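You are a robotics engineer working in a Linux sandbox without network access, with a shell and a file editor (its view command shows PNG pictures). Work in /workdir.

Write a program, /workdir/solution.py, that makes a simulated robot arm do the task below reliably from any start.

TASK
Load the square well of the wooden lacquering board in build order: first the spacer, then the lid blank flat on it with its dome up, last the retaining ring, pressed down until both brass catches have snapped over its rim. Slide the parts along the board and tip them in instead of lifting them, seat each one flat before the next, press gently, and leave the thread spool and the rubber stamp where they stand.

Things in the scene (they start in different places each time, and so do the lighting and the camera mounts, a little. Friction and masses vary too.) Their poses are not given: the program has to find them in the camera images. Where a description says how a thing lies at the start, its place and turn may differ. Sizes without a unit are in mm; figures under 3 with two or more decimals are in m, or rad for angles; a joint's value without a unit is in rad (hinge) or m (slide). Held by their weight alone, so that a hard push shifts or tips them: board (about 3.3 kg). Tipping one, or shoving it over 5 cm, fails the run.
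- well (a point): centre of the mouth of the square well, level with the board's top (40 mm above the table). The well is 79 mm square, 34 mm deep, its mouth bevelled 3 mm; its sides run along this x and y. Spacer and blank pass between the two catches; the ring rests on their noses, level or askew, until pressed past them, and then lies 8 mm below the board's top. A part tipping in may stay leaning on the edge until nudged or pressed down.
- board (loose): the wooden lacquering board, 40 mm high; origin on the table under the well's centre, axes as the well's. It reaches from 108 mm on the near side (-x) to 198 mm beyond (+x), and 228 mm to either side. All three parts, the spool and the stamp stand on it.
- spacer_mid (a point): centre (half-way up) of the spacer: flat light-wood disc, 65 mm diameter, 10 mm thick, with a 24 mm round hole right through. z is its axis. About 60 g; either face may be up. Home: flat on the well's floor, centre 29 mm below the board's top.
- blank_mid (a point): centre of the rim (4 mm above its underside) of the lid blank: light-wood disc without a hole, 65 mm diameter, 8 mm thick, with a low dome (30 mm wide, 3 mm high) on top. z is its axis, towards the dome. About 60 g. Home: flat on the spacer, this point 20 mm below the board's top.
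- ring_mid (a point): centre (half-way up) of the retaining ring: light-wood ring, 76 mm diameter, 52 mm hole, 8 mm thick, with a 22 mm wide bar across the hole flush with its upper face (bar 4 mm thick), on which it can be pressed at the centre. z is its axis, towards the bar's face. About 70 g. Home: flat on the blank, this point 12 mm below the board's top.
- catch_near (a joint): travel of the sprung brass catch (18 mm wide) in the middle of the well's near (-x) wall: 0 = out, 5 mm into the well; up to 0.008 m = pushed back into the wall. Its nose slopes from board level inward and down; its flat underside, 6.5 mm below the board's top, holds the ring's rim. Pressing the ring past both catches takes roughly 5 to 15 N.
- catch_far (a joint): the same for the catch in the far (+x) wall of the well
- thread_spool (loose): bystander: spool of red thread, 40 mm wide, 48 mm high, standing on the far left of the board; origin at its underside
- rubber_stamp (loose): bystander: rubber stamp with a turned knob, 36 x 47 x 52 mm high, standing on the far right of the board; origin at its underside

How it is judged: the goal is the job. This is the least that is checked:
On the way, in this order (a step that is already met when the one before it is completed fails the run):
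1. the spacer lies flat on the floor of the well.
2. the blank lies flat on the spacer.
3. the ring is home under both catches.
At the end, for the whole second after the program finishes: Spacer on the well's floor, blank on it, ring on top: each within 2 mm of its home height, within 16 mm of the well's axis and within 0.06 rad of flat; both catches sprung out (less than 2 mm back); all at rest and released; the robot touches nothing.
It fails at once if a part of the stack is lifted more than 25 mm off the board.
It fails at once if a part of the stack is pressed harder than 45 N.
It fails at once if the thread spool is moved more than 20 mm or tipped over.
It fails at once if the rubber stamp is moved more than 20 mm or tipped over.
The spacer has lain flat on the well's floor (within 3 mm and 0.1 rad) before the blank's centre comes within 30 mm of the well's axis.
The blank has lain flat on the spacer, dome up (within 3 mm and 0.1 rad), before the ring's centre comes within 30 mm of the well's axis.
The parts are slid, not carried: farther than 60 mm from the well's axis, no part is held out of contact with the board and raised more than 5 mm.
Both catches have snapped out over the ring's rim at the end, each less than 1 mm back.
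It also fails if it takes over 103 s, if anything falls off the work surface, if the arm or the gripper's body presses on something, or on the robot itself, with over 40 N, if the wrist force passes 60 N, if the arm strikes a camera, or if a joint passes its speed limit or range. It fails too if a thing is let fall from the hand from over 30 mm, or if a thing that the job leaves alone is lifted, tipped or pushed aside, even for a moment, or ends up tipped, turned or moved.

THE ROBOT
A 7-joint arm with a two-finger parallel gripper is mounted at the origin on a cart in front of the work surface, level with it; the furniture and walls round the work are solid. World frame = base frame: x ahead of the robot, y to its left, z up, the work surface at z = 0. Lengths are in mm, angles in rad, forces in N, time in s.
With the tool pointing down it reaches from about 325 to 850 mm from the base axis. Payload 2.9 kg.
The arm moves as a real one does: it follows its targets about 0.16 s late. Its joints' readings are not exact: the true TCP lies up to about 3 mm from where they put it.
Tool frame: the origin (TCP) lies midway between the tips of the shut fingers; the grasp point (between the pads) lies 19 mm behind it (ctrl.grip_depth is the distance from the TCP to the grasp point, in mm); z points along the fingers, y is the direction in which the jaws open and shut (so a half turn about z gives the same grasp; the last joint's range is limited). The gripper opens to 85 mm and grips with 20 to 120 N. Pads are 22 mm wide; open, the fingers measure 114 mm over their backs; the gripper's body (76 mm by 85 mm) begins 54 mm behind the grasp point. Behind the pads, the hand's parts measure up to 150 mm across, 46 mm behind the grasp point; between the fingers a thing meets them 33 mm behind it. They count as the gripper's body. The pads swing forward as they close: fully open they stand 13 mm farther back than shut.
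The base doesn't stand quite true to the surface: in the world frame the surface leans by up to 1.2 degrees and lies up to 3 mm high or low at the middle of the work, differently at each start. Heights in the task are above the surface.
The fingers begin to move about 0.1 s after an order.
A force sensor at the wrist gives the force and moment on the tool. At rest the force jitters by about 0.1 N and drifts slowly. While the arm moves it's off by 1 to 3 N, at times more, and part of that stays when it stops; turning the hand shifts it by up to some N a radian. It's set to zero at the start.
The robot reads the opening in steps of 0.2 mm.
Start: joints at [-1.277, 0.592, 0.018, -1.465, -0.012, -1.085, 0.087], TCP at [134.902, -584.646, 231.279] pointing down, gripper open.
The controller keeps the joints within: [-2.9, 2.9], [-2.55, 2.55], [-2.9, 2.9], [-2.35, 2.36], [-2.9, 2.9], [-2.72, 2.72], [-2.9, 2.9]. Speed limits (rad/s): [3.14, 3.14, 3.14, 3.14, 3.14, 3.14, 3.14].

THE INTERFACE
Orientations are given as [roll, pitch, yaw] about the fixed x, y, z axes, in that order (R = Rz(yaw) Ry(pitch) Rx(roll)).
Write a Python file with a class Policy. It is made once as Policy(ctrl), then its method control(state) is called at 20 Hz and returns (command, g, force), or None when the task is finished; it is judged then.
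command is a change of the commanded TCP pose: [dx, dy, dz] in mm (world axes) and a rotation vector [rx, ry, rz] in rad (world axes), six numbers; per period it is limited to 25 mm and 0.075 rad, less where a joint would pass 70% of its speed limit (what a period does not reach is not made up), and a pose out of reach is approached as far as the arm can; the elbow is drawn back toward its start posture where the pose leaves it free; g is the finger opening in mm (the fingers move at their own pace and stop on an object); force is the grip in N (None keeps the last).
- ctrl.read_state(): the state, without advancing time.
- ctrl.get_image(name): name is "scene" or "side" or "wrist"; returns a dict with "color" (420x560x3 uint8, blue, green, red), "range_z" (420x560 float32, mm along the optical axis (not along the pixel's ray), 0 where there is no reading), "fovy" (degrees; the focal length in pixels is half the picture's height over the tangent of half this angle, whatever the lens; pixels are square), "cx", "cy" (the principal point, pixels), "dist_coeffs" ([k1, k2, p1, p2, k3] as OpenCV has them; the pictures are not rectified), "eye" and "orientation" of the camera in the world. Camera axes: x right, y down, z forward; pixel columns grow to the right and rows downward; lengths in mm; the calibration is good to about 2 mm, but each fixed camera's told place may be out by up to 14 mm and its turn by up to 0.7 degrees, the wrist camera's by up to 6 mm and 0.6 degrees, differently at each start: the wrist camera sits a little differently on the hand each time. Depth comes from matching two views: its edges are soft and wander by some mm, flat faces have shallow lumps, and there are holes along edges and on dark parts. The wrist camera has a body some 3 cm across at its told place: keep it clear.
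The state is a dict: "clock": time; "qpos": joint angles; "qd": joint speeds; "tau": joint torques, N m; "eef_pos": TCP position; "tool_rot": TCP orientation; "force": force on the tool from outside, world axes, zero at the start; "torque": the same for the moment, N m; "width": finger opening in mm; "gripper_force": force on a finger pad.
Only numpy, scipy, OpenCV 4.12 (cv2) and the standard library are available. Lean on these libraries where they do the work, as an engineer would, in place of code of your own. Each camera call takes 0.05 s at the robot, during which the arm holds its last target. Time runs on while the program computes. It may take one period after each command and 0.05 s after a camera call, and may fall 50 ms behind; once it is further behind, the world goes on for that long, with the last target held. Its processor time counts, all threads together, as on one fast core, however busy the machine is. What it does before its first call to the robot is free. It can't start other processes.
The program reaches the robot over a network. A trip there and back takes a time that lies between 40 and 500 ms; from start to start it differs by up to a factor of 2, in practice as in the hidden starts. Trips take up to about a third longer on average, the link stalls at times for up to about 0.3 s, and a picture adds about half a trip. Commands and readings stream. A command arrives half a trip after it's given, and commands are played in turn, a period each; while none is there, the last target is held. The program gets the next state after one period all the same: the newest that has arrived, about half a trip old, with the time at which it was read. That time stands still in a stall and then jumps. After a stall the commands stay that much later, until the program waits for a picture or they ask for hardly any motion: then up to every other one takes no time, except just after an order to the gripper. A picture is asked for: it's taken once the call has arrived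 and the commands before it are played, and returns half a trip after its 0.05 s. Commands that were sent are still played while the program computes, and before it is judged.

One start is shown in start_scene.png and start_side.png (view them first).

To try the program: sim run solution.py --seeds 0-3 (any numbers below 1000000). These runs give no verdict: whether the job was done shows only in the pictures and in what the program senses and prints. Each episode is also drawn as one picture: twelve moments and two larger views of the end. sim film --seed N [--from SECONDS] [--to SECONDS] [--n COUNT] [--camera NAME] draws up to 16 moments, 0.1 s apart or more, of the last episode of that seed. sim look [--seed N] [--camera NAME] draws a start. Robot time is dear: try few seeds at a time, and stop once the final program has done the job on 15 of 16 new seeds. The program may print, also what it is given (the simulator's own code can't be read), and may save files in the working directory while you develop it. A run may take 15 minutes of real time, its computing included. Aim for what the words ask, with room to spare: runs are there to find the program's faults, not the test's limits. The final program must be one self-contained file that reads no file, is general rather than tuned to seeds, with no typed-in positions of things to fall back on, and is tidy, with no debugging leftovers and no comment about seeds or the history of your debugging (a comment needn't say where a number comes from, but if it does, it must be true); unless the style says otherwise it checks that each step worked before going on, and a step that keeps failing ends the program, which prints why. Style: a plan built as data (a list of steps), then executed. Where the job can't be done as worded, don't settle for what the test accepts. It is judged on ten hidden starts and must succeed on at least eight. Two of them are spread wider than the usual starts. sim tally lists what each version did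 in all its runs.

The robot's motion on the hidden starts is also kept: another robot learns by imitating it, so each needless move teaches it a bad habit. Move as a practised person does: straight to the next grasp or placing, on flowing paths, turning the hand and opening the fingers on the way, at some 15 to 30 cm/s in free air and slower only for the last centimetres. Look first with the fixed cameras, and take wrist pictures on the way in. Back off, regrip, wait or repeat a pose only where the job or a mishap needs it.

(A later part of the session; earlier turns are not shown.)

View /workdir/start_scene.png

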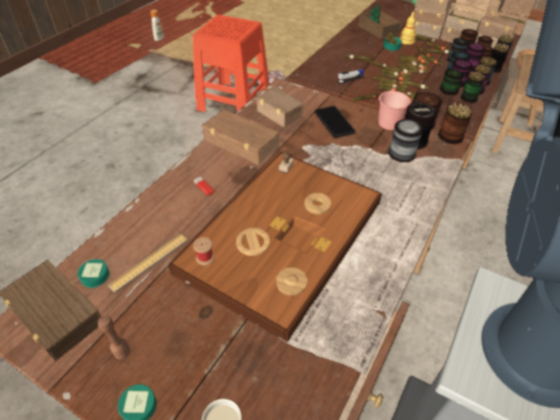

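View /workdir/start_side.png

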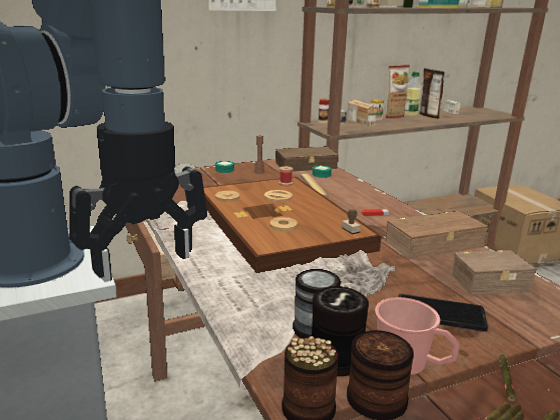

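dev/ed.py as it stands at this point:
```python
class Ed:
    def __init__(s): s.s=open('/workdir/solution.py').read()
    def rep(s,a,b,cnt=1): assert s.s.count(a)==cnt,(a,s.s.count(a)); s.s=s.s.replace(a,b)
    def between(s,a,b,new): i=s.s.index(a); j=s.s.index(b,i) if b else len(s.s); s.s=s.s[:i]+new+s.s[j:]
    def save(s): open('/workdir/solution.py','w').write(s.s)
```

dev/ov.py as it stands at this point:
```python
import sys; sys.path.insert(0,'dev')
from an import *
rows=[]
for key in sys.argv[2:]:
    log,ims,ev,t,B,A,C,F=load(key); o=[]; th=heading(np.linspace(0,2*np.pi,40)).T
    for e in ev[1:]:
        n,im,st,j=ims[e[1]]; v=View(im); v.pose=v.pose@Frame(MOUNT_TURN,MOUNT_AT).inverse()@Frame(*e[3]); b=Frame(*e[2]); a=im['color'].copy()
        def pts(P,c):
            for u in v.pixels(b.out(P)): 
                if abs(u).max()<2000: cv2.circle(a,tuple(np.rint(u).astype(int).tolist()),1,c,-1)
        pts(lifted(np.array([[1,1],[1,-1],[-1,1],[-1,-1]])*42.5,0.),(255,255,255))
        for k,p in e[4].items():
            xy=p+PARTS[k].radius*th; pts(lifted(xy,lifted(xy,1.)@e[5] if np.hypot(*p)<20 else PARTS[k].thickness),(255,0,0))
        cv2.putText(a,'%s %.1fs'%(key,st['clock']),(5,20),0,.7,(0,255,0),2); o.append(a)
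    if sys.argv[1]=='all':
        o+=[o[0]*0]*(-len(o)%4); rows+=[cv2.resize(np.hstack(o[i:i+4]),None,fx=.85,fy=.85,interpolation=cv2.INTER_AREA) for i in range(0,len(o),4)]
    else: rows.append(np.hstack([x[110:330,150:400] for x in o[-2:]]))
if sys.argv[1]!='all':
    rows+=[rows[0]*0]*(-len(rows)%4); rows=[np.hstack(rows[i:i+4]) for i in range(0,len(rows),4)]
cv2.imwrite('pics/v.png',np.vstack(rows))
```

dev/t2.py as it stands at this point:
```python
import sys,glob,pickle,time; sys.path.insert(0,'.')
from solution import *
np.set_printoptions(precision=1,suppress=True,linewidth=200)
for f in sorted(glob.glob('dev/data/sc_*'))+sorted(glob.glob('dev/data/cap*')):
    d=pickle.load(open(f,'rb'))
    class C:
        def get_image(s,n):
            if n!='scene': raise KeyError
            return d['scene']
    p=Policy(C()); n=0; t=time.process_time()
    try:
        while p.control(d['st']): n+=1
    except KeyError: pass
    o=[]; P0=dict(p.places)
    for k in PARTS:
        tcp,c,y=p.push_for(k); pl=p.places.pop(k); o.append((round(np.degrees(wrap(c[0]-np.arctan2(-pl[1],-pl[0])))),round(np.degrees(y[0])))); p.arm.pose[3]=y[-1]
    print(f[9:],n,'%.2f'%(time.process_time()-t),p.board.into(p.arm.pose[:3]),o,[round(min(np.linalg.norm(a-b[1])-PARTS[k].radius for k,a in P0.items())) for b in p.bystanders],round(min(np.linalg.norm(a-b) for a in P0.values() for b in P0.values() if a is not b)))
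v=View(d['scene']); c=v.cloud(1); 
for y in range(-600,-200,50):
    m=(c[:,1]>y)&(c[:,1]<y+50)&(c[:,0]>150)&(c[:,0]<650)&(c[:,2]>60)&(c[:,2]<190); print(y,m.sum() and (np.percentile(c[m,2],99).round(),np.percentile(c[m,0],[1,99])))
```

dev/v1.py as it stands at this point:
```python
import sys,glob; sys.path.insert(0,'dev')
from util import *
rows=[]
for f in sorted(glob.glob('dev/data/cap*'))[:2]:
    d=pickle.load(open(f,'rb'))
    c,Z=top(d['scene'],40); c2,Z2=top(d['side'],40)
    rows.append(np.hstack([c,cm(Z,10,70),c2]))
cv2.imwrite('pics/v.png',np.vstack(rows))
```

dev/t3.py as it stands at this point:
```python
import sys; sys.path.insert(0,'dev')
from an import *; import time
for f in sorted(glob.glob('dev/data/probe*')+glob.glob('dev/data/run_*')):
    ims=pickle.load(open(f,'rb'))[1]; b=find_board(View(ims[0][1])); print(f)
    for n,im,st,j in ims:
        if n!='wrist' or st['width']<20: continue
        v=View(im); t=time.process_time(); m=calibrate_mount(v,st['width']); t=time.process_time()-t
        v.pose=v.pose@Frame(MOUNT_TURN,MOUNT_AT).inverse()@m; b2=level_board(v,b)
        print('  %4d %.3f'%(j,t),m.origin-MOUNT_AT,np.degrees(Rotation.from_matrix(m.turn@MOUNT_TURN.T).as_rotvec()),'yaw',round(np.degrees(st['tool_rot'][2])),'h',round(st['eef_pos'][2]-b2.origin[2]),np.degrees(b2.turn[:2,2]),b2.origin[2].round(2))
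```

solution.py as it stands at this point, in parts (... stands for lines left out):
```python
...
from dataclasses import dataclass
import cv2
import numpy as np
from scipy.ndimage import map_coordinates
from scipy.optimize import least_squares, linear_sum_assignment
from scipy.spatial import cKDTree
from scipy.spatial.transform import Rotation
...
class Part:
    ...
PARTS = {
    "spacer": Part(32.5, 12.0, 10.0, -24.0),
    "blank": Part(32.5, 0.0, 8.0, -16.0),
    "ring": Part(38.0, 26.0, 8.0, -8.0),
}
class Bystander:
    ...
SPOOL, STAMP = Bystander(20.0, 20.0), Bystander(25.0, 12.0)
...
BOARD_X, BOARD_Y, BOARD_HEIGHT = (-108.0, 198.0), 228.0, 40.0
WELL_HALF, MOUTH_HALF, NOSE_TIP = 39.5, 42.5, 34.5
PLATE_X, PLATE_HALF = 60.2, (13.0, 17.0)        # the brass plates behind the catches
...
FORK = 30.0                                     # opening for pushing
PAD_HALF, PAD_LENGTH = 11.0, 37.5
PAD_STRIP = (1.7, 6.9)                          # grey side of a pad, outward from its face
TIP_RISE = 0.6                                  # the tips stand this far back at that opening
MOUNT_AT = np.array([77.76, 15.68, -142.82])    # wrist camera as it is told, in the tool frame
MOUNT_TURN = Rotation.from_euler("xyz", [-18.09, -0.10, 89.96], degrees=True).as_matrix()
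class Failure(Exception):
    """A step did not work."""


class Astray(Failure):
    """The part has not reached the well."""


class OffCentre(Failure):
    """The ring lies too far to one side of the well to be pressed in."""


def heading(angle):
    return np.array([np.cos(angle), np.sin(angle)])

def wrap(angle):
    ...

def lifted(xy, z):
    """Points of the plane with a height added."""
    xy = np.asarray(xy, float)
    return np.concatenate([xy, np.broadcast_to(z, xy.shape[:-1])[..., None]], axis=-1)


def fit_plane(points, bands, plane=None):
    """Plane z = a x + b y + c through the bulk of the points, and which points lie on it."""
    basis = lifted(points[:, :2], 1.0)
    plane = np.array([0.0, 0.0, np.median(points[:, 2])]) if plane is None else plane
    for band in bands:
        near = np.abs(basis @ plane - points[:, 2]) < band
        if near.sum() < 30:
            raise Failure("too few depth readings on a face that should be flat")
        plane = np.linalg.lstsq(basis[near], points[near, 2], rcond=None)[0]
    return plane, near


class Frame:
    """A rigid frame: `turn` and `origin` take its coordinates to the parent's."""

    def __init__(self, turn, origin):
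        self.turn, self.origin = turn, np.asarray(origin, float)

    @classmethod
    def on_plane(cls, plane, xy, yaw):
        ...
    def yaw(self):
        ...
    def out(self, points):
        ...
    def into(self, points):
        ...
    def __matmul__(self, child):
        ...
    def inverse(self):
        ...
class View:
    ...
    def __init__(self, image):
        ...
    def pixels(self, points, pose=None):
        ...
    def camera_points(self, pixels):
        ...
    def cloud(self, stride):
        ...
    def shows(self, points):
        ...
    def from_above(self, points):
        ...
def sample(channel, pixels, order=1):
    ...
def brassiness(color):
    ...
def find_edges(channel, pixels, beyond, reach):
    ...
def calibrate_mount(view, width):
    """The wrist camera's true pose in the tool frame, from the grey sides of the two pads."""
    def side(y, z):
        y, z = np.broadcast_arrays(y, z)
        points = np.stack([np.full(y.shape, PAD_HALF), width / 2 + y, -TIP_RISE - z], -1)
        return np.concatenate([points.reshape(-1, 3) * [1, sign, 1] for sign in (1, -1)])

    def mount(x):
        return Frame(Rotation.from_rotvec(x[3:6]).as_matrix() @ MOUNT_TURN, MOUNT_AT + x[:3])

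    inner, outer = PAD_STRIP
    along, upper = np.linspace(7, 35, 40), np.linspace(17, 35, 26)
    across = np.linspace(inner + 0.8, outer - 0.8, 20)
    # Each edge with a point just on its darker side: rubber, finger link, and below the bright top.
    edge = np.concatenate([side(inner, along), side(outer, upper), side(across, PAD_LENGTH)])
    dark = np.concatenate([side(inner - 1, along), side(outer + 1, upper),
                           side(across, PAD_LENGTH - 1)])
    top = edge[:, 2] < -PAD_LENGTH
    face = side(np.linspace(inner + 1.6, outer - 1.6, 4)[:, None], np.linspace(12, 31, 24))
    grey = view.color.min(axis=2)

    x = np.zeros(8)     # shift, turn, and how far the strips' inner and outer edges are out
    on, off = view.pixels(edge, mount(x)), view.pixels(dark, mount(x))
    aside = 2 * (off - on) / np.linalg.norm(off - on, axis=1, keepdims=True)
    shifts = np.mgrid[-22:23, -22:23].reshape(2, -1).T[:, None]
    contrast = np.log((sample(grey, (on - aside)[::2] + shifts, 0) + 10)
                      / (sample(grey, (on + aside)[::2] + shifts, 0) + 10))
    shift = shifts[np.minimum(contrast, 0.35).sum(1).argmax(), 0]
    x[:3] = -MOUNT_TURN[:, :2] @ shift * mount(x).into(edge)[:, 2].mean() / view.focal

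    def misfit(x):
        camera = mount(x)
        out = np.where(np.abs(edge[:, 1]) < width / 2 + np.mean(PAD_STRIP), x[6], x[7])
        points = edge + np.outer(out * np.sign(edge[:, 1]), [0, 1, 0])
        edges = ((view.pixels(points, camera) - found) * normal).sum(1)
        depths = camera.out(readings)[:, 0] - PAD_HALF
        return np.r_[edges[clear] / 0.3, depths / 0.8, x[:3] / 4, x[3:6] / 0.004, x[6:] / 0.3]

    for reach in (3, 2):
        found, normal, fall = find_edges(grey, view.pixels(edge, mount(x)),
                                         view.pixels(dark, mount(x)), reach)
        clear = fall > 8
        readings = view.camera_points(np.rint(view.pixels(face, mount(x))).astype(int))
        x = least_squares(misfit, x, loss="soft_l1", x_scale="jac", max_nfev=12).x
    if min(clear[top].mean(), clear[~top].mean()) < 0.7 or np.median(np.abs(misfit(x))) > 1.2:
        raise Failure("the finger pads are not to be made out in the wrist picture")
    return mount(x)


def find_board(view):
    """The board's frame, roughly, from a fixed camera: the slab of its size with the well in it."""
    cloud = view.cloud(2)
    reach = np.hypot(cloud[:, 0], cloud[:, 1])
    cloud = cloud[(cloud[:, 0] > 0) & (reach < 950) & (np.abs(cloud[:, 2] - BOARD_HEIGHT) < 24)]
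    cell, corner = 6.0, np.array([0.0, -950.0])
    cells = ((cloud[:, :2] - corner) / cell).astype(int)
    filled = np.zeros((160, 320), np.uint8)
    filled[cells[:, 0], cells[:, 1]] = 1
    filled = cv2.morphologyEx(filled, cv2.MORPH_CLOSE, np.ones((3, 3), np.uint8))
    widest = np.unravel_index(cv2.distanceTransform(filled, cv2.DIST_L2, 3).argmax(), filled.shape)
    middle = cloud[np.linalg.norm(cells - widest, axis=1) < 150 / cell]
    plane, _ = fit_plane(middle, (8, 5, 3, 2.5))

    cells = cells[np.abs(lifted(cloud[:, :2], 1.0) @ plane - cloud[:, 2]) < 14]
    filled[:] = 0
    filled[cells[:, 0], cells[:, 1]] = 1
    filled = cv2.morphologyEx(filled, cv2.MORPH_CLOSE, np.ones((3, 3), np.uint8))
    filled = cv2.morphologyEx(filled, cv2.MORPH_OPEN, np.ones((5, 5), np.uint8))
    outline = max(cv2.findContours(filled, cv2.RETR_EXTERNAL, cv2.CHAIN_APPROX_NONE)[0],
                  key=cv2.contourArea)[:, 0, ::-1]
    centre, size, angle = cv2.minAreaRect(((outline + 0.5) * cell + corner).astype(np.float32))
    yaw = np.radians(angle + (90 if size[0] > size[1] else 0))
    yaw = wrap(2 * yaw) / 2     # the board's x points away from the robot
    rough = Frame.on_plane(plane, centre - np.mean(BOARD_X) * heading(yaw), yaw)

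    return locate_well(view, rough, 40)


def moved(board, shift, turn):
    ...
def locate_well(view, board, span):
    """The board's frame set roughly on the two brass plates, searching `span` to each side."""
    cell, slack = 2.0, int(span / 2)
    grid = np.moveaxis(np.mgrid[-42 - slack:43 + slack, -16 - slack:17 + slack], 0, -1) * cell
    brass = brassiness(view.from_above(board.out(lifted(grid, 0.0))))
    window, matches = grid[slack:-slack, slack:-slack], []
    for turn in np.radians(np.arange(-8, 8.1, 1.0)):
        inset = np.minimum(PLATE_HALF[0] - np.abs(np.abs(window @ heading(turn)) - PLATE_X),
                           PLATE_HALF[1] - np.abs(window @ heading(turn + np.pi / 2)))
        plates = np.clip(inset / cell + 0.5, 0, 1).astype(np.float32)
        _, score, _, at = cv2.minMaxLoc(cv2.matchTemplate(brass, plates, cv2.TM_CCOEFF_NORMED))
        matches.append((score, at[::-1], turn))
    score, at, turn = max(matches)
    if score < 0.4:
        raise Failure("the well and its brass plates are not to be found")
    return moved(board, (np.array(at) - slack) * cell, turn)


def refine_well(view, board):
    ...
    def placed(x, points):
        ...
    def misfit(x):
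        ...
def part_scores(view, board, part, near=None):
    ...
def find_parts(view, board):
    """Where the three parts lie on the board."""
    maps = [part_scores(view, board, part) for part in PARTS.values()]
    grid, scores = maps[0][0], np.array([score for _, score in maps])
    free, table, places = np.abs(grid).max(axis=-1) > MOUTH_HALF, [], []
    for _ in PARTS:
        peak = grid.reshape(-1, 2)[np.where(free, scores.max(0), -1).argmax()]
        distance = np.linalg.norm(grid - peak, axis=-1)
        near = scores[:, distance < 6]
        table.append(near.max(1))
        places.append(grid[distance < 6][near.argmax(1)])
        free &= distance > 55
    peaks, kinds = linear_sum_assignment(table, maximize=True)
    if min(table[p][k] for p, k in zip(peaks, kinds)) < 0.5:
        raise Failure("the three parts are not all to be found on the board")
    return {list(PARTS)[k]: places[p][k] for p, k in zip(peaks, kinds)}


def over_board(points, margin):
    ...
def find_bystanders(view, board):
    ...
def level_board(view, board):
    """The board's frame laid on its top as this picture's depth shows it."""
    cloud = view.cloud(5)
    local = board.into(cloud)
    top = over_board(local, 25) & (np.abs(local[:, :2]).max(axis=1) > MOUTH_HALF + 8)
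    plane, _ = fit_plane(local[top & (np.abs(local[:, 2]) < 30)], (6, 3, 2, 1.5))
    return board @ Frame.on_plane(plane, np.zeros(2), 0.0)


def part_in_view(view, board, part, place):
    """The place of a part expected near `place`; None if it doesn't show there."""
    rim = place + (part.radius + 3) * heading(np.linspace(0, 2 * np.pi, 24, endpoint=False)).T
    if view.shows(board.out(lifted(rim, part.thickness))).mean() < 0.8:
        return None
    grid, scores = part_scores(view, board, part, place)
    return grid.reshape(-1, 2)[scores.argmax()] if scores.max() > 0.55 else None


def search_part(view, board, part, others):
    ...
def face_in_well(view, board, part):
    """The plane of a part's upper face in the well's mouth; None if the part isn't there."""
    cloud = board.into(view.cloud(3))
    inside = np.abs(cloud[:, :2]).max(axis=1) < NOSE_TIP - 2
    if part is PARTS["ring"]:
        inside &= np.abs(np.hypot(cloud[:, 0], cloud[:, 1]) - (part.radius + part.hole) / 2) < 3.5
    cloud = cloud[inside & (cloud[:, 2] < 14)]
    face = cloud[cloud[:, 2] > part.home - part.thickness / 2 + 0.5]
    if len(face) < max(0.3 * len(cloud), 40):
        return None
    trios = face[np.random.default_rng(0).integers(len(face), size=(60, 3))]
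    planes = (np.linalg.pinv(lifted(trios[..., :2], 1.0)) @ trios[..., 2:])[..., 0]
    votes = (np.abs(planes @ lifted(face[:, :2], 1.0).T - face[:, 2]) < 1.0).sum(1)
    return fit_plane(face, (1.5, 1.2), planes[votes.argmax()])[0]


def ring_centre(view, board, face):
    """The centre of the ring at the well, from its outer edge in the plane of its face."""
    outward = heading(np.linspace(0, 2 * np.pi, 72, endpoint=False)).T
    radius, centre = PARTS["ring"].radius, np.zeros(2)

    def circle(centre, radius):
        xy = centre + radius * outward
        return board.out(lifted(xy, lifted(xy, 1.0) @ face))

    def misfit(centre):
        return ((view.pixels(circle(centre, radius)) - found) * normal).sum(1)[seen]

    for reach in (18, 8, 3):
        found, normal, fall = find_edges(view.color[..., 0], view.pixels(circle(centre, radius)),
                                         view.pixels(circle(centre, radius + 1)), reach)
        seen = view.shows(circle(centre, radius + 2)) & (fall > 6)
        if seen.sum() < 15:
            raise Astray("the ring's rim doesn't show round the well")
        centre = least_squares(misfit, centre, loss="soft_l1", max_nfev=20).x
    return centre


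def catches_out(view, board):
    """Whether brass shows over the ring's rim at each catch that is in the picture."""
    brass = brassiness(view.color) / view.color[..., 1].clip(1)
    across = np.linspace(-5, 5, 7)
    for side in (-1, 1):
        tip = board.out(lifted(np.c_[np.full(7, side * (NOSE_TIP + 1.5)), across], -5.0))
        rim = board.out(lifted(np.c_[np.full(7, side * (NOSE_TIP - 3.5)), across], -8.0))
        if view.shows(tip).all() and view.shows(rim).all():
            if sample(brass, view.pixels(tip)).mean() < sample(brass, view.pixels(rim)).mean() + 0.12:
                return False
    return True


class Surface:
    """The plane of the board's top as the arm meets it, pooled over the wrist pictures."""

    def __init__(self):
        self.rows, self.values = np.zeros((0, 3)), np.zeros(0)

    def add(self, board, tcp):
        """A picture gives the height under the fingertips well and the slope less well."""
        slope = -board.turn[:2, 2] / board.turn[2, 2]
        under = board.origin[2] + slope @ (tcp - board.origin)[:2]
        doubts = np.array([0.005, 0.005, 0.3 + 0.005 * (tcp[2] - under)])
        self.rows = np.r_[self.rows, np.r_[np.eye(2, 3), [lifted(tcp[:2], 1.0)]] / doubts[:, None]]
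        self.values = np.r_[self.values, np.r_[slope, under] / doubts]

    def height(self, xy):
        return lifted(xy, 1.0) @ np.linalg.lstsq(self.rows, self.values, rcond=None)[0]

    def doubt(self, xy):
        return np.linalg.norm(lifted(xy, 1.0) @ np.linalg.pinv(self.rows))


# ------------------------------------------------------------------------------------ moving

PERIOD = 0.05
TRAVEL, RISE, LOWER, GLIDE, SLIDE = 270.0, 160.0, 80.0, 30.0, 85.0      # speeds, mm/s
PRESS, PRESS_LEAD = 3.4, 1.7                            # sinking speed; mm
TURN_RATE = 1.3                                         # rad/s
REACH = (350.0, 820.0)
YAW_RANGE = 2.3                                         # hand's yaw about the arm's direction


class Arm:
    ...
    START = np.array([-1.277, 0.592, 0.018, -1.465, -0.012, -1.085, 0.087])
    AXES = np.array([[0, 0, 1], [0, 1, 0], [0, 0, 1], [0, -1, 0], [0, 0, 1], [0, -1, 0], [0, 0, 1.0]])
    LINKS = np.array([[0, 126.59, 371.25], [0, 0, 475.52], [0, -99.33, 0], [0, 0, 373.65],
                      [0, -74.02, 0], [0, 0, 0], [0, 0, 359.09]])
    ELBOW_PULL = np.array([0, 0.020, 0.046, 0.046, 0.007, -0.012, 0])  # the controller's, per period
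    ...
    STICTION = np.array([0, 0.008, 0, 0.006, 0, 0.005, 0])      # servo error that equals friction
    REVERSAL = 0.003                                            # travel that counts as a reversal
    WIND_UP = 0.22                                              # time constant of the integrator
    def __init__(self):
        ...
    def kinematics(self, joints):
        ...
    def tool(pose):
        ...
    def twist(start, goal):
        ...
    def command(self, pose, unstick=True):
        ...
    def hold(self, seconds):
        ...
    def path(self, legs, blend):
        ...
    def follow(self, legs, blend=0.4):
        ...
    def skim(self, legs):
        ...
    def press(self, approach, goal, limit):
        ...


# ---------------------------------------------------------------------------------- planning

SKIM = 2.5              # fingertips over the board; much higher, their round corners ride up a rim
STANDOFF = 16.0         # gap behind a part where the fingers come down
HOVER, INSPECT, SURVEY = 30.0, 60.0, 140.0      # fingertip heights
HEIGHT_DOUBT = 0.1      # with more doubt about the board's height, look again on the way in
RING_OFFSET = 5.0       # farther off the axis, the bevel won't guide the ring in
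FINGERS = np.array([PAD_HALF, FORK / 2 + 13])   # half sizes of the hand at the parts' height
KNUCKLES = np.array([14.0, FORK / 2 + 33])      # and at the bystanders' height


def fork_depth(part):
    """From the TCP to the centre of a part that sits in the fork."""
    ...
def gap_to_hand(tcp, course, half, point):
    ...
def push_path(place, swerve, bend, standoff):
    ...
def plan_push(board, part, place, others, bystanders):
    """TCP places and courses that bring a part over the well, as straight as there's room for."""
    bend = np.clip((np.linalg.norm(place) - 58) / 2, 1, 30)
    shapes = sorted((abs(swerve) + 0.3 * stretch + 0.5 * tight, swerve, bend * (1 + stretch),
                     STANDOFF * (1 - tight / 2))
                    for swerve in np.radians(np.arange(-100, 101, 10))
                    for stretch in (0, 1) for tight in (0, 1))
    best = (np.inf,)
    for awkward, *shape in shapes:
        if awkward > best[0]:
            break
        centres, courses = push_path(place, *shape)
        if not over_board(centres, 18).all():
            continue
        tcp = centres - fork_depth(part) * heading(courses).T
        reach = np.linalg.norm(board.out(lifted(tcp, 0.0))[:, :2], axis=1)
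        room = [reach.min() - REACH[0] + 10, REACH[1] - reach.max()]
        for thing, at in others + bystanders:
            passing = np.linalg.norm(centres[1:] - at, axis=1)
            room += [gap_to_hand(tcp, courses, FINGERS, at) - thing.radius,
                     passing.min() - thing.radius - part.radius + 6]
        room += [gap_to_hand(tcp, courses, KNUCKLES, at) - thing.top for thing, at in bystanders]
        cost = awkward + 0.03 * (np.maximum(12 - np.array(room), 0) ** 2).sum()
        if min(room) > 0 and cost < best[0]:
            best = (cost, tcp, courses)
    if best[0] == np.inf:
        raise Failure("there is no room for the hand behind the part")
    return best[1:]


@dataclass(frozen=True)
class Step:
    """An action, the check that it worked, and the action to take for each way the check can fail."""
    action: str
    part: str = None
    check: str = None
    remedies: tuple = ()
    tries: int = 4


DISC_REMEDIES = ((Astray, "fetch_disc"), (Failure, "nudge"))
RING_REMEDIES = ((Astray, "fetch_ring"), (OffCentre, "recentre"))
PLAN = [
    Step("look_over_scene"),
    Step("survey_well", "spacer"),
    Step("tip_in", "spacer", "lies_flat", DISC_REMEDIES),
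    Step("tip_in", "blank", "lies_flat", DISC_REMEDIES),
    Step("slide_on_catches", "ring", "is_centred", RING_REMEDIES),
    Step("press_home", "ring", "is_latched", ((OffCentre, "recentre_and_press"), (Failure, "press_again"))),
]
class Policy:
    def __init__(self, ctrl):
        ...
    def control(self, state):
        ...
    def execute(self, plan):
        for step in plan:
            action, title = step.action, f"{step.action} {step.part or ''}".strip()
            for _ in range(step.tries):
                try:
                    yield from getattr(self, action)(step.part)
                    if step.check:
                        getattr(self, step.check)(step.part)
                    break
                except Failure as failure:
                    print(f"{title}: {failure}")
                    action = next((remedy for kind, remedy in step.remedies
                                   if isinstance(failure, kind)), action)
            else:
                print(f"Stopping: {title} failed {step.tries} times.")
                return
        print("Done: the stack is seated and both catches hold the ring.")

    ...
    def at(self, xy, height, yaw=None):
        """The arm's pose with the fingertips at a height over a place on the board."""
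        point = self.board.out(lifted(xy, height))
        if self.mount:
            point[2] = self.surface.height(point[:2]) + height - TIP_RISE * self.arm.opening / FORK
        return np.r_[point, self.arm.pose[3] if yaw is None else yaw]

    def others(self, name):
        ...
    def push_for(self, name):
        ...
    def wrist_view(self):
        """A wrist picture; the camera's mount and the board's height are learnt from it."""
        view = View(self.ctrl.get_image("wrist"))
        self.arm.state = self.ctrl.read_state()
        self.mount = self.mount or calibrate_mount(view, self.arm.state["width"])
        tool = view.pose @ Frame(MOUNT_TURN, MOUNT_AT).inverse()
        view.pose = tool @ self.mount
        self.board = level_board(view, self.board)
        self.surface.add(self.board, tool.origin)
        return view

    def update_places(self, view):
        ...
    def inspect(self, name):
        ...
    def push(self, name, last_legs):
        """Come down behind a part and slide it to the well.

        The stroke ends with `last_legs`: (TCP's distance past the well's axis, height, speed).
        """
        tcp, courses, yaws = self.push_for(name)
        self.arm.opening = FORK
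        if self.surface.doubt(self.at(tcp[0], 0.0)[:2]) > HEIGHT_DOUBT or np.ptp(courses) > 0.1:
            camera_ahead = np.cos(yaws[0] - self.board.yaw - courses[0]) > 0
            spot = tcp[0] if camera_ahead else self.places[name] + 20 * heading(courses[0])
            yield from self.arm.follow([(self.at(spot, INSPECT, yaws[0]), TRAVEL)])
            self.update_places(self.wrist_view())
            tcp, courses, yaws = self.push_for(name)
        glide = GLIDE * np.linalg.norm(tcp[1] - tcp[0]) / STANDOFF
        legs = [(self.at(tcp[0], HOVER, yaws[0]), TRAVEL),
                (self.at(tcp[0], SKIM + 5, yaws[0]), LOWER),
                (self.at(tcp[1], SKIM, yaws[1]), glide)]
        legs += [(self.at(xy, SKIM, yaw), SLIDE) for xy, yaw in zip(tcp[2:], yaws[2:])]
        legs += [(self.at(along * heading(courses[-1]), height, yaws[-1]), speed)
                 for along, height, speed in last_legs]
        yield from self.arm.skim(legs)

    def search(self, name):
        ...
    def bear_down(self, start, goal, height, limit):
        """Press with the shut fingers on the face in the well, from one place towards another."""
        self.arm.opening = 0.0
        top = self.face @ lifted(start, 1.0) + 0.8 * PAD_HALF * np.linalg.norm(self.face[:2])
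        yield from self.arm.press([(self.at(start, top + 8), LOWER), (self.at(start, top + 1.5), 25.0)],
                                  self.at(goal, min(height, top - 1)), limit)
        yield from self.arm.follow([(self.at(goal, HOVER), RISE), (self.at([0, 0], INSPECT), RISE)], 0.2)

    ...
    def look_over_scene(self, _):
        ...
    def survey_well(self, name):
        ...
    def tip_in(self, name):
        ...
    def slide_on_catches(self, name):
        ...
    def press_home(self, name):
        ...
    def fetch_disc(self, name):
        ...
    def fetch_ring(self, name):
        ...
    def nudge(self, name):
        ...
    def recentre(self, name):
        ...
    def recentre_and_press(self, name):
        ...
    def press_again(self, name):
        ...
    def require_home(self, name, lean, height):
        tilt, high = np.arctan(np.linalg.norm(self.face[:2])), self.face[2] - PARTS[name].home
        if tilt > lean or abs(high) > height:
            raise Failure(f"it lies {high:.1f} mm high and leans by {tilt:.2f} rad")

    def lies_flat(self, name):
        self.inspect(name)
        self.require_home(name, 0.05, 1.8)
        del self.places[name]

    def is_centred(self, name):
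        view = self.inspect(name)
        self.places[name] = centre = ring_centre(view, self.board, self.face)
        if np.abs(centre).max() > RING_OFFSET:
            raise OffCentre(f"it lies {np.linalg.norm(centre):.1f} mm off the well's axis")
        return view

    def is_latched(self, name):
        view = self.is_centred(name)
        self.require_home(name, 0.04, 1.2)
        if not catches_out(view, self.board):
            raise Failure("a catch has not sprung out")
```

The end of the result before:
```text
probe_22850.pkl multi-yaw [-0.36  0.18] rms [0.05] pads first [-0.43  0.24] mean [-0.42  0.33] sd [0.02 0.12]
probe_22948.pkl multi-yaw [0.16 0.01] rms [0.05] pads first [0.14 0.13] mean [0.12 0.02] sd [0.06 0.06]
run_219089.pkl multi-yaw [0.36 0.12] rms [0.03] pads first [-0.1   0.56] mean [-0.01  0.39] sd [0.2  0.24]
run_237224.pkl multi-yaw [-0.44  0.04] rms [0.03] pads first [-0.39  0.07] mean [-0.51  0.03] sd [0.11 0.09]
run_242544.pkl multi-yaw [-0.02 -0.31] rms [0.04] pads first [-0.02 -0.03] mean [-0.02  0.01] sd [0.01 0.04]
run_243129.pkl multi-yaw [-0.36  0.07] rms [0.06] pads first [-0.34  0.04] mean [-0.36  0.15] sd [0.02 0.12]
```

```bash
cd /workdir; python3 - <<'E'
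import sys; sys.path.insert(0,'dev')
from ed import Ed
e=Ed()
e.rep('''class OffCentre(Failure):''','''class Askew(Failure):
    """The part is in the well but not home."""


class OffCentre(Failure):''')
e.between("def fit_plane(","class Frame:",'''def fit_plane(points, band):
    """The plane z = a x + b y + c that most of the points lie on, to within `band`."""
    if len(points) < 40:
        raise Failure("too few depth readings on a face that should be flat")
    basis, heights = lifted(points[:, :2], 1.0), points[:, 2]
    trios = np.random.default_rng(0).integers(len(points), size=(120, 3))
    planes = (np.linalg.pinv(basis[trios]) @ heights[trios, None])[..., 0]
    voters = slice(None, None, 1 + len(points) // 1500)
    plane = planes[(np.abs(planes @ basis[voters].T - heights[voters]) < band).sum(1).argmax()]
    for _ in range(3):
        near = np.abs(basis @ plane - heights) < 1.3 * band
        plane = np.linalg.lstsq(basis[near], heights[near], rcond=None)[0]
    return plane


def above(points, plane):
    return points[:, 2] - lifted(points[:, :2], 1.0) @ plane


''')
e.between("def find_board(","    centre, size, angle = cv2",'''def find_board(view):
    """The board's frame, roughly, from a fixed camera: the widest slab of its height on the table."""
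    cloud, span, cell = view.cloud(2), 1000.0, 6.0
    cloud = cloud[(cloud[:, 0] > 0) & (np.hypot(cloud[:, 0], cloud[:, 1]) < span)]
    table = fit_plane(cloud[np.abs(cloud[:, 2]) < 30], 3.0)
    cloud = cloud[np.abs(above(cloud, table) - BOARD_HEIGHT) < 15]
    corner = np.array([0.0, -span])
    cells = ((cloud[:, :2] - corner) / cell).astype(int)
    filled = np.zeros((int(span / cell) + 1, int(2 * span / cell) + 1), np.uint8)
    filled[cells[:, 0], cells[:, 1]] = 1
    filled = cv2.morphologyEx(filled, cv2.MORPH_CLOSE, np.ones((3, 3), np.uint8))
    filled = cv2.morphologyEx(filled, cv2.MORPH_OPEN, np.ones((7, 7), np.uint8))
    outlines = cv2.findContours(filled, cv2.RETR_EXTERNAL, cv2.CHAIN_APPROX_NONE)[0]
    if not outlines:
        raise Failure("there is no board on the table")
    outline = max(outlines, key=cv2.contourArea)[:, 0, ::-1]
''')
e.rep('''    rough = Frame.on_plane(plane, centre - np.mean(BOARD_X) * heading(yaw), yaw)

    return locate_well(view, rough, 40)
''','''    top = fit_plane(cloud[np.linalg.norm(cloud[:, :2] - centre, axis=1) < BOARD_Y], 2.0)
    return locate_well(view, Frame.on_plane(top, centre - np.mean(BOARD_X) * heading(yaw), yaw), 40)
''')
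e.between("    cloud = view.cloud(5)\n","def part_in_view",'''    cloud = board.into(view.cloud(5))
    top = over_board(cloud, 25) & (np.abs(cloud[:, :2]).max(axis=1) > MOUTH_HALF + 8)
    plane = fit_plane(cloud[top & (np.abs(cloud[:, 2]) < 35)], 1.2)
    return board @ Frame.on_plane(plane, np.zeros(2), 0.0)


''')
e.between("    if len(face) < max(0.3","def ring_centre",'''    return fit_plane(face, 1.0) if len(face) > max(0.3 * len(cloud), 40) else None


def dome_height(view, board, face):
    """How far the middle of the disc in the well stands out of the plane of its face."""
    cloud = board.into(view.cloud(2))
    cloud = cloud[(np.abs(cloud[:, :2]).max(axis=1) < 16) & (np.abs(above(cloud, face)) < 6)]
    spots = np.mgrid[-8:9:4, -8:9:4].reshape(2, -1).T
    patches = cKDTree(cloud[:, :2]).query_ball_point(spots, 6.0)
    return max((above(cloud[patch], face).mean() for patch in patches if patch), default=0.0)


''')
e.between("class Surface:","# ------------------------------------------------------------------------------------ moving",'''class Surface:
    """The board's top as the arm meets it, pooled over the wrist pictures.

    A picture gives the height under the fingertips, and a slope that is spoilt by any tilt of the
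    camera on the hand.  That tilt turns with the hand, so it is solved for along with the plane.
    """

    def __init__(self):
        self.rows, self.values = np.eye(2, 5, 3) / 0.005, np.zeros(2)
        self.plane = self.camera_tilt = None

    def add(self, board, tool):
        slope = -board.turn[:2, 2] / board.turn[2, 2]
        under = board.origin[2] + slope @ (tool.origin - board.origin)[:2]
        rows = np.block([[np.eye(2, 3), np.cross(tool.turn.T[:2], board.turn[:, 2]).T[:2]],
                         [tool.origin[:2], 1.0, np.zeros(2)]])
        doubts = np.array([0.004, 0.004, 0.2 + 0.005 * (tool.origin[2] - under)])
        self.rows = np.r_[self.rows, rows / doubts[:, None]]
        self.values = np.r_[self.values, np.r_[slope, under] / doubts]
        solution = np.linalg.lstsq(self.rows, self.values, rcond=None)[0]
        self.plane = solution[:3]
        self.camera_tilt = Frame(Rotation.from_rotvec([*solution[3:], 0]).as_matrix(), np.zeros(3))


''')
e.rep('''        self.board = level_board(view, self.board)
        self.surface.add(self.board, tool.origin)
''','''        self.surface.add(level_board(view, self.board), tool)
        view.pose = tool @ self.surface.camera_tilt @ self.mount
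        self.board = level_board(view, self.board)
''')
e.rep('''        if self.mount:
            point[2] = self.surface.height(point[:2]) + height - TIP_RISE * self.arm.opening / FORK
''','''        if self.surface.plane is not None:
            top = self.surface.plane @ lifted(point[:2], 1.0)
            point[2] = top + height - TIP_RISE * self.arm.opening / FORK
''')
e.between("        if self.surface.doubt(","        glide = GLIDE",'''        camera_ahead = np.cos(yaws[0] - self.board.yaw - courses[0]) > 0
        spot = tcp[0] if camera_ahead else self.places[name] + 20 * heading(courses[0])
        yield from self.arm.follow([(self.at(spot, INSPECT, yaws[0]), TRAVEL)])
        self.update_places(self.wrist_view())
        tcp, courses, yaws = self.push_for(name)
''')
e.rep('"""Come down behind a part and slide it to the well.','"""Look at a part on the way in, come down behind it and slide it to the well.')
e.between("HEIGHT_DOUBT =","RING_OFFSET =","")
e.rep('(Failure, "nudge")','(Askew, "nudge")'); e.rep('(Failure, "press_again")','(Askew, "press_again")')
e.rep('''                    yield from getattr(self, action)(step.part)
                    if step.check:''','''                    if action:
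                        yield from getattr(self, action)(step.part)
                    action = None
                    if step.check:''')
e.rep('raise Failure(f"it lies {high','raise Askew(f"it lies {high'); e.rep('raise Failure("a catch has','raise Askew("a catch has')
e.rep('''        self.inspect(name)
        self.require_home(name, 0.05, 1.8)
''','''        view = self.inspect(name)
        self.require_home(name, 0.05, 1.8)
        if name == "blank" and dome_height(view, self.board, self.face) < 1.0:
            raise Failure("its dome is not up")
''')
e.rep('''        if np.abs(centre).max() > RING_OFFSET:
''','''        overhang = np.where(np.abs(centre) > RING_OFFSET, np.sign(centre), 0) * PARTS[name].radius
        if overhang.any() and self.face @ lifted(centre + overhang, 1.0) > 0:
''')
e.save()
E
cat > dev/replay.py <<'E'
"""Feed recorded pictures to the current perception code and print its margins."""
import sys,glob,pickle,time; sys.path.insert(0,'.')
src=open('solution.py').read()
src=src.replace("    if score < 0.4:","    M.append('well %.2f'%score)\n    if score < 0.4:")
src=src.replace("    if min(table[p][k] for","    M.append('parts %.2f gap %.2f'%(min(table[p][k] for p,k in zip(peaks,kinds)),sum(table[p][k] for p,k in zip(peaks,kinds))-sorted(sum(table[i][j] for i,j in enumerate(q)) for q in __import__('itertools').permutations(range(3)))[-2]))\n    if min(table[p][k] for")
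src=src.replace("    if min(clear[top].mean()","    M.append('pad %.2f %.2f %.2f fall %d'%(clear[top].mean(),clear[~top].mean(),np.median(np.abs(misfit(x))),np.median(fall[top])))\n    if min(clear[top].mean()")
src=src.replace("            if sample(brass, view.pixels(tip))","            M.append('nose %.2f'%(sample(brass, view.pixels(tip)).mean()-sample(brass, view.pixels(rim)).mean()))\n            if sample(brass, view.pixels(tip))")
src=src.replace("    return grid.reshape(-1, 2)[scores.argmax()] if","    M.append('s%.2f'%scores.max())\n    return grid.reshape(-1, 2)[scores.argmax()] if")
M=[]; exec(src)
np.set_printoptions(precision=1,suppress=True,linewidth=220)
keys=sys.argv[1:]
if keys==['scenes']:
  for f in sorted(glob.glob('dev/data/sc_*'))+sorted(glob.glob('dev/data/cap*')):
    M.clear(); v=View(pickle.load(open(f,'rb'))['scene']); t=time.process_time(); b=find_board(v); r=refine_well(v,b); P=find_parts(v,r or b); print(f[9:],'%.2f'%(time.process_time()-t),b.origin,r is not None,M,len(find_bystanders(v,b)))
else:
  for f in [f'dev/data/run_{k}.pkl' for k in keys] or sorted(glob.glob('dev/data/run_*')):
    log,ims,ev=pickle.load(open(f,'rb')); it=iter(ims); M.clear(); W=[]
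    if len(ims)!=9: print(f,'pictures',len(ims)); continue
    class C:
        def get_image(s,n): s.i=next(it); return s.i[1]
        def read_state(s): return s.i[2]
    p=Policy(C()); p.arm.state=log[0][0]; list(p.look_over_scene(0)); v=p.wrist_view(); b=locate_well(v,p.board,30); p.board=refine_well(v,b); p.update_places(v); W.append(p.board.origin)
    for k in PARTS:
        p.update_places(p.wrist_view())
        if k=='ring': p.is_centred(k); M.append('c%s'%p.places[k]); p.is_latched(k)
        else:
            v=p.inspect(k); p.require_home(k,.05,1.8); del p.places[k]; M.append('dome %.1f'%dome_height(v,p.board,p.face))
        W.append(p.board.origin)
    S=p.surface; r=(S.values-S.rows@np.linalg.lstsq(S.rows,S.values,rcond=None)[0])[4::3]/S.rows[4::3,2]
    print(f[13:19],*M,'\n    height resid',r,'well',(np.array(W)-W[-1])[:3,:2].ravel())
E
export OMP_NUM_THREADS=1; python3 dev/replay.py scenes; python3 dev/replay.py
```

```text
sc_215209.pkl 0.06 [509.7 -35.   18.4] True ['well 0.76', 'parts 0.83 gap 0.23'] 2
sc_216723.pkl 0.06 [451.4 106.4  38.6] True ['well 0.82', 'parts 0.86 gap 0.28'] 2
sc_217524.pkl 0.06 [462.   16.   47.8] True ['well 0.80', 'parts 0.84 gap 0.23'] 2
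sc_219089.pkl 0.06 [557.4 -78.3  32.5] True ['well 0.70', 'parts 0.86 gap 0.20'] 2
sc_221546.pkl 0.06 [ 512.6 -107.1   26.9] True ['well 0.80', 'parts 0.84 gap 0.28'] 2
sc_225566.pkl 0.06 [519.6  63.9  38.8] True ['well 0.85', 'parts 0.85 gap 0.24'] 2
sc_228448.pkl 0.06 [478.  -36.9  22.6] True ['well 0.77', 'parts 0.83 gap 0.27'] 2
sc_229318.pkl 0.05 [518.   96.   42.6] True ['well 0.73', 'parts 0.85 gap 0.27'] 2
sc_233106.pkl 0.06 [522.1  79.5  37.5] True ['well 0.79', 'parts 0.84 gap 0.28'] 2
sc_233412.pkl 0.05 [462.  -79.5  26.4] True ['well 0.75', 'parts 0.83 gap 0.32'] 2
sc_234664.pkl 0.06 [523.9  85.8  45.3] True ['well 0.70', 'parts 0.85 gap 0.26'] 2
sc_235537.pkl 0.05 [471.9  65.6  37.4] True ['well 0.80', 'parts 0.85 gap 0.27'] 2
sc_237224.pkl 0.05 [535.2  -1.9  41.1] True ['well 0.82', 'parts 0.85 gap 0.25'] 2
sc_240383.pkl 0.05 [ 507.4 -100.9   27.4] True ['well 0.75', 'parts 0.80 gap 0.30'] 2
sc_242455.pkl 0.05 [ 478.3 -113.7   34.9] True ['well 0.77', 'parts 0.83 gap 0.29'] 2
sc_242544.pkl 0.05 [469.   43.   38.7] True ['well 0.78', 'parts 0.68 gap 0.28'] 2
sc_242625.pkl 0.06 [ 485.6 -155.7   30.7] True ['well 0.84', 'parts 0.83 gap 0.21'] 2
sc_243129.pkl 0.05 [469.2  -3.   41.4] True ['well 0.78', 'parts 0.83 gap 0.27'] 2
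sc_247933.pkl 0.05 [536.4  78.   52.9] True ['well 0.77', 'parts 0.85 gap 0.31'] 2
sc_248090.pkl 0.05 [517.4 -11.1  45.5] True ['well 0.79', 'parts 0.85 gap 0.28'] 2
sc_248682.pkl 0.05 [505.2 117.4  49.3] True ['well 0.80', 'parts 0.85 gap 0.28'] 2
sc_250558.pkl 0.05 [527.6 107.4  47.7] True ['well 0.82', 'parts 0.85 gap 0.23'] 2
sc_259339.pkl 0.05 [470.7  79.   49.8] True ['well 0.74', 'parts 0.82 gap 0.28'] 2
sc_270903.pkl 0.05 [531.8   7.7  48.9] True ['well 0.72', 'parts 0.83 gap 0.29'] 2
cap_0_22850.pkl 0.05 [474.   23.1  34.8] True ['well 0.79', 'parts 0.84 gap 0.26'] 2
cap_1_22948.pkl 0.05 [494.6  -7.7  31.1] True ['well 0.82', 'parts 0.85 gap 0.22'] 2
cap_2_27242.pkl 0.05 [489.5  -2.2  32.6] True ['well 0.76', 'parts 0.86 gap 0.24'] 2
cap_3_23983.pkl 0.05 [461.3 -83.5  42.4] True ['well 0.81', 'parts 0.86 gap 0.27'] 2
219089 well 0.70 parts 0.86 gap 0.20 pad 0.95 1.00 0.48 fall 27 well 0.62 s0.97 s0.97 s0.96 dome 0.1 s0.98 dome 3.0 s0.85 c[-3.7 -1.2] nose 0.26 nose 0.25 
    height resid [-0.3 -0.1 -0.  -0.1  0.1 -0.   0.1  0. ] well [ 1.7 -1.   0.2 -0.9 -0.2 -0.6]
237224 well 0.82 parts 0.85 gap 0.25 pad 0.88 1.00 0.28 fall 23 well 0.82 s0.98 s0.96 dome -0.6 s0.97 dome 3.1 s0.84 c[ 0.9 -0.8] nose 0.23 nose 0.23 
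    height resid [ 0.4  0.1  0.1 -0.2 -0.1  0.  -0.1  0.1] well [0.5 0.2 0.7 0.2 0.1 0.1]
242544 well 0.78 parts 0.68 gap 0.28 pad 1.00 1.00 0.32 fall 58 well 0.77 s0.96 s0.96 dome -0.8 s0.99 dome 3.0 s0.86 c[-2.6  0.6] nose 0.23 
    height resid [-0.2  0.   0.1 -0.1  0.1 -0.3  0.1  0.1] well [-0.3 -0.5 -0.   0.1 -0.2  0. ]
243129 well 0.78 parts 0.83 gap 0.27 pad 1.00 1.00 0.33 fall 52 well 0.81 s0.61 s0.94 s0.96 dome -0.5 s0.98 dome 3.1 s0.84 c[-3.3 -0.7] nose 0.25 nose 0.25 
    height resid [-0.6 -0.3  0.   0.   0.  -0.1  0.2  0.1] well [ 0.6  1.  -0.3  0.1 -0.1  0.1]
```

```bash
cd /workdir; python3 - <<'E'
import sys; sys.path.insert(0,'dev')
from ed import Ed
e=Ed()
e.rep("clear[~top].mean()) < 0.7","clear[~top].mean()) < 0.5")
e.rep('''        yield from self.arm.follow([(self.at(goal, HOVER), RISE), (self.at([0, 0], INSPECT), RISE)], 0.2)
''','''        clear_view = -20 * heading(self.arm.pose[3] - self.board.yaw)
        yield from self.arm.follow([(self.at(goal, 12), LOWER), (self.at(clear_view, INSPECT), RISE)], 0.25)
''')
e.save()
E
cat > dev/fault.py <<'E'

_push=Policy.push
def push(self,name,last):
    done=self.__dict__.setdefault('spoilt',set())
    if name in done: yield from _push(self,name,last); return
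    done.add(name)
    mode=int(self.ims[0][1]['eye'][0]*1000)%3==0
    short={'spacer':30 if mode else 75,'blank':24 if mode else 31,'ring':9 if mode else 20}[name]
    pf=self.push_for
    def cut(n):
        tcp,c,y=pf(n); keep=np.linalg.norm(tcp,axis=1)>short+fork_depth(PARTS[n])+8; keep[:2]=True
        return tcp[keep],c[keep],y[keep]
    self.push_for=cut; end=-short-fork_depth(PARTS[name])
    yield from _push(self,name,[(end,SKIM,20.),(end-3,SKIM,10.),(end-3,35,80.),(0,INSPECT if name!='ring' else HOVER+5,150.)])
    del self.push_for
Policy.push=push
E
python3 -c "print(250558%3,235537%3,215209%3,240383%3,248090%3,233412%3)"; cat solution.py dev/fault.py dev/wrap.py > dev/logged.py; sim run dev/logged.py --seeds 17-18; python3 dev/an.py 248090 233412 >/dev/null; cp pics/v.png pics/v1.png; python3 dev/ov.py all 248090 233412
```

View /workdir/pics/v.png

View /workdir/pics/v1.png

```text
1 1 1 2 2 0
seed 17: ran (6.49 s, 0.15 s of it while the program computed)
  peaks (forces smoothed over 0.04 s; joint_speed as a share of its limit): {'wrist_N': 1.34, 'joint_speed': 0.24}
  printed:
    Traceback (most recent call last):
      File "/workdir/dev/logged.py", line 959, in control
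        try: r=super().control(st)
               ~~~~~~~~~~~~~~~^^^^
      File "/workdir/dev/logged.py", line 714, in control
        return next(self.commands, None)
      File "/workdir/dev/logged.py", line 722, in execute
        yield from getattr(self, action)(step.part)
      File "/workdir/dev/logged.py", line 851, in tip_in
        yield from self.push(name, [(-22, SKIM, SLIDE), (0, INSPECT, RISE)])
      File "/workdir/dev/logged.py", line 929, in push
        yield from _push(self,name,[(end,SKIM,20.),(end-3,SKIM,10.),(end-3,35,80.),(0,INSPECT if name!='ring' else HOVER+5,150.)])
      File "/workdir/dev/logged.py", line 795, in push
        self.update_places(self.wrist_view())
                           ~~~~~~~~~~~~~~~^^
      File "/workdir/dev/logged.py", line 953, in wrist_view
        if s.mount: xy=s.arm.pose[:2]; pre=(s.surface.height(xy),s.surface.doubt(xy))
                                            ^^^^^^^^^^^^^^^^
    AttributeError: 'Surface' object has no attribute 'height'
    
    key 248090 height surprise
seed 18: ran (5.98 s, 0.14 s of it while the program computed)
  peaks (forces smoothed over 0.04 s; joint_speed as a share of its limit): {'wrist_N': 2.19, 'joint_speed': 0.16}
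  printed:
    Traceback (most recent call last):
      File "/workdir/dev/logged.py", line 959, in control
        try: r=super().control(st)
               ~~~~~~~~~~~~~~~^^^^
      File "/workdir/dev/logged.py", line 714, in control
        return next(self.commands, None)
      File "/workdir/dev/logged.py", line 722, in execute
        yield from getattr(self, action)(step.part)
      File "/workdir/dev/logged.py", line 851, in tip_in
        yield from self.push(name, [(-22, SKIM, SLIDE), (0, INSPECT, RISE)])
      File "/workdir/dev/logged.py", line 929, in push
        yield from _push(self,name,[(end,SKIM,20.),(end-3,SKIM,10.),(end-3,35,80.),(0,INSPECT if name!='ring' else HOVER+5,150.)])
      File "/workdir/dev/logged.py", line 795, in push
        self.update_places(self.wrist_view())
                           ~~~~~~~~~~~~~~~^^
      File "/workdir/dev/logged.py", line 953, in wrist_view
        if s.mount: xy=s.arm.pose[:2]; pre=(s.surface.height(xy),s.surface.doubt(xy))
                                            ^^^^^^^^^^^^^^^^
    AttributeError: 'Surface' object has no attribute 'height'
    
    key 233412 height surprise
seed 17 drawn, picture: /workdir/pics/film_39_17.png
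seed 18 drawn, picture: /workdir/pics/film_39_18.png
2 run
```

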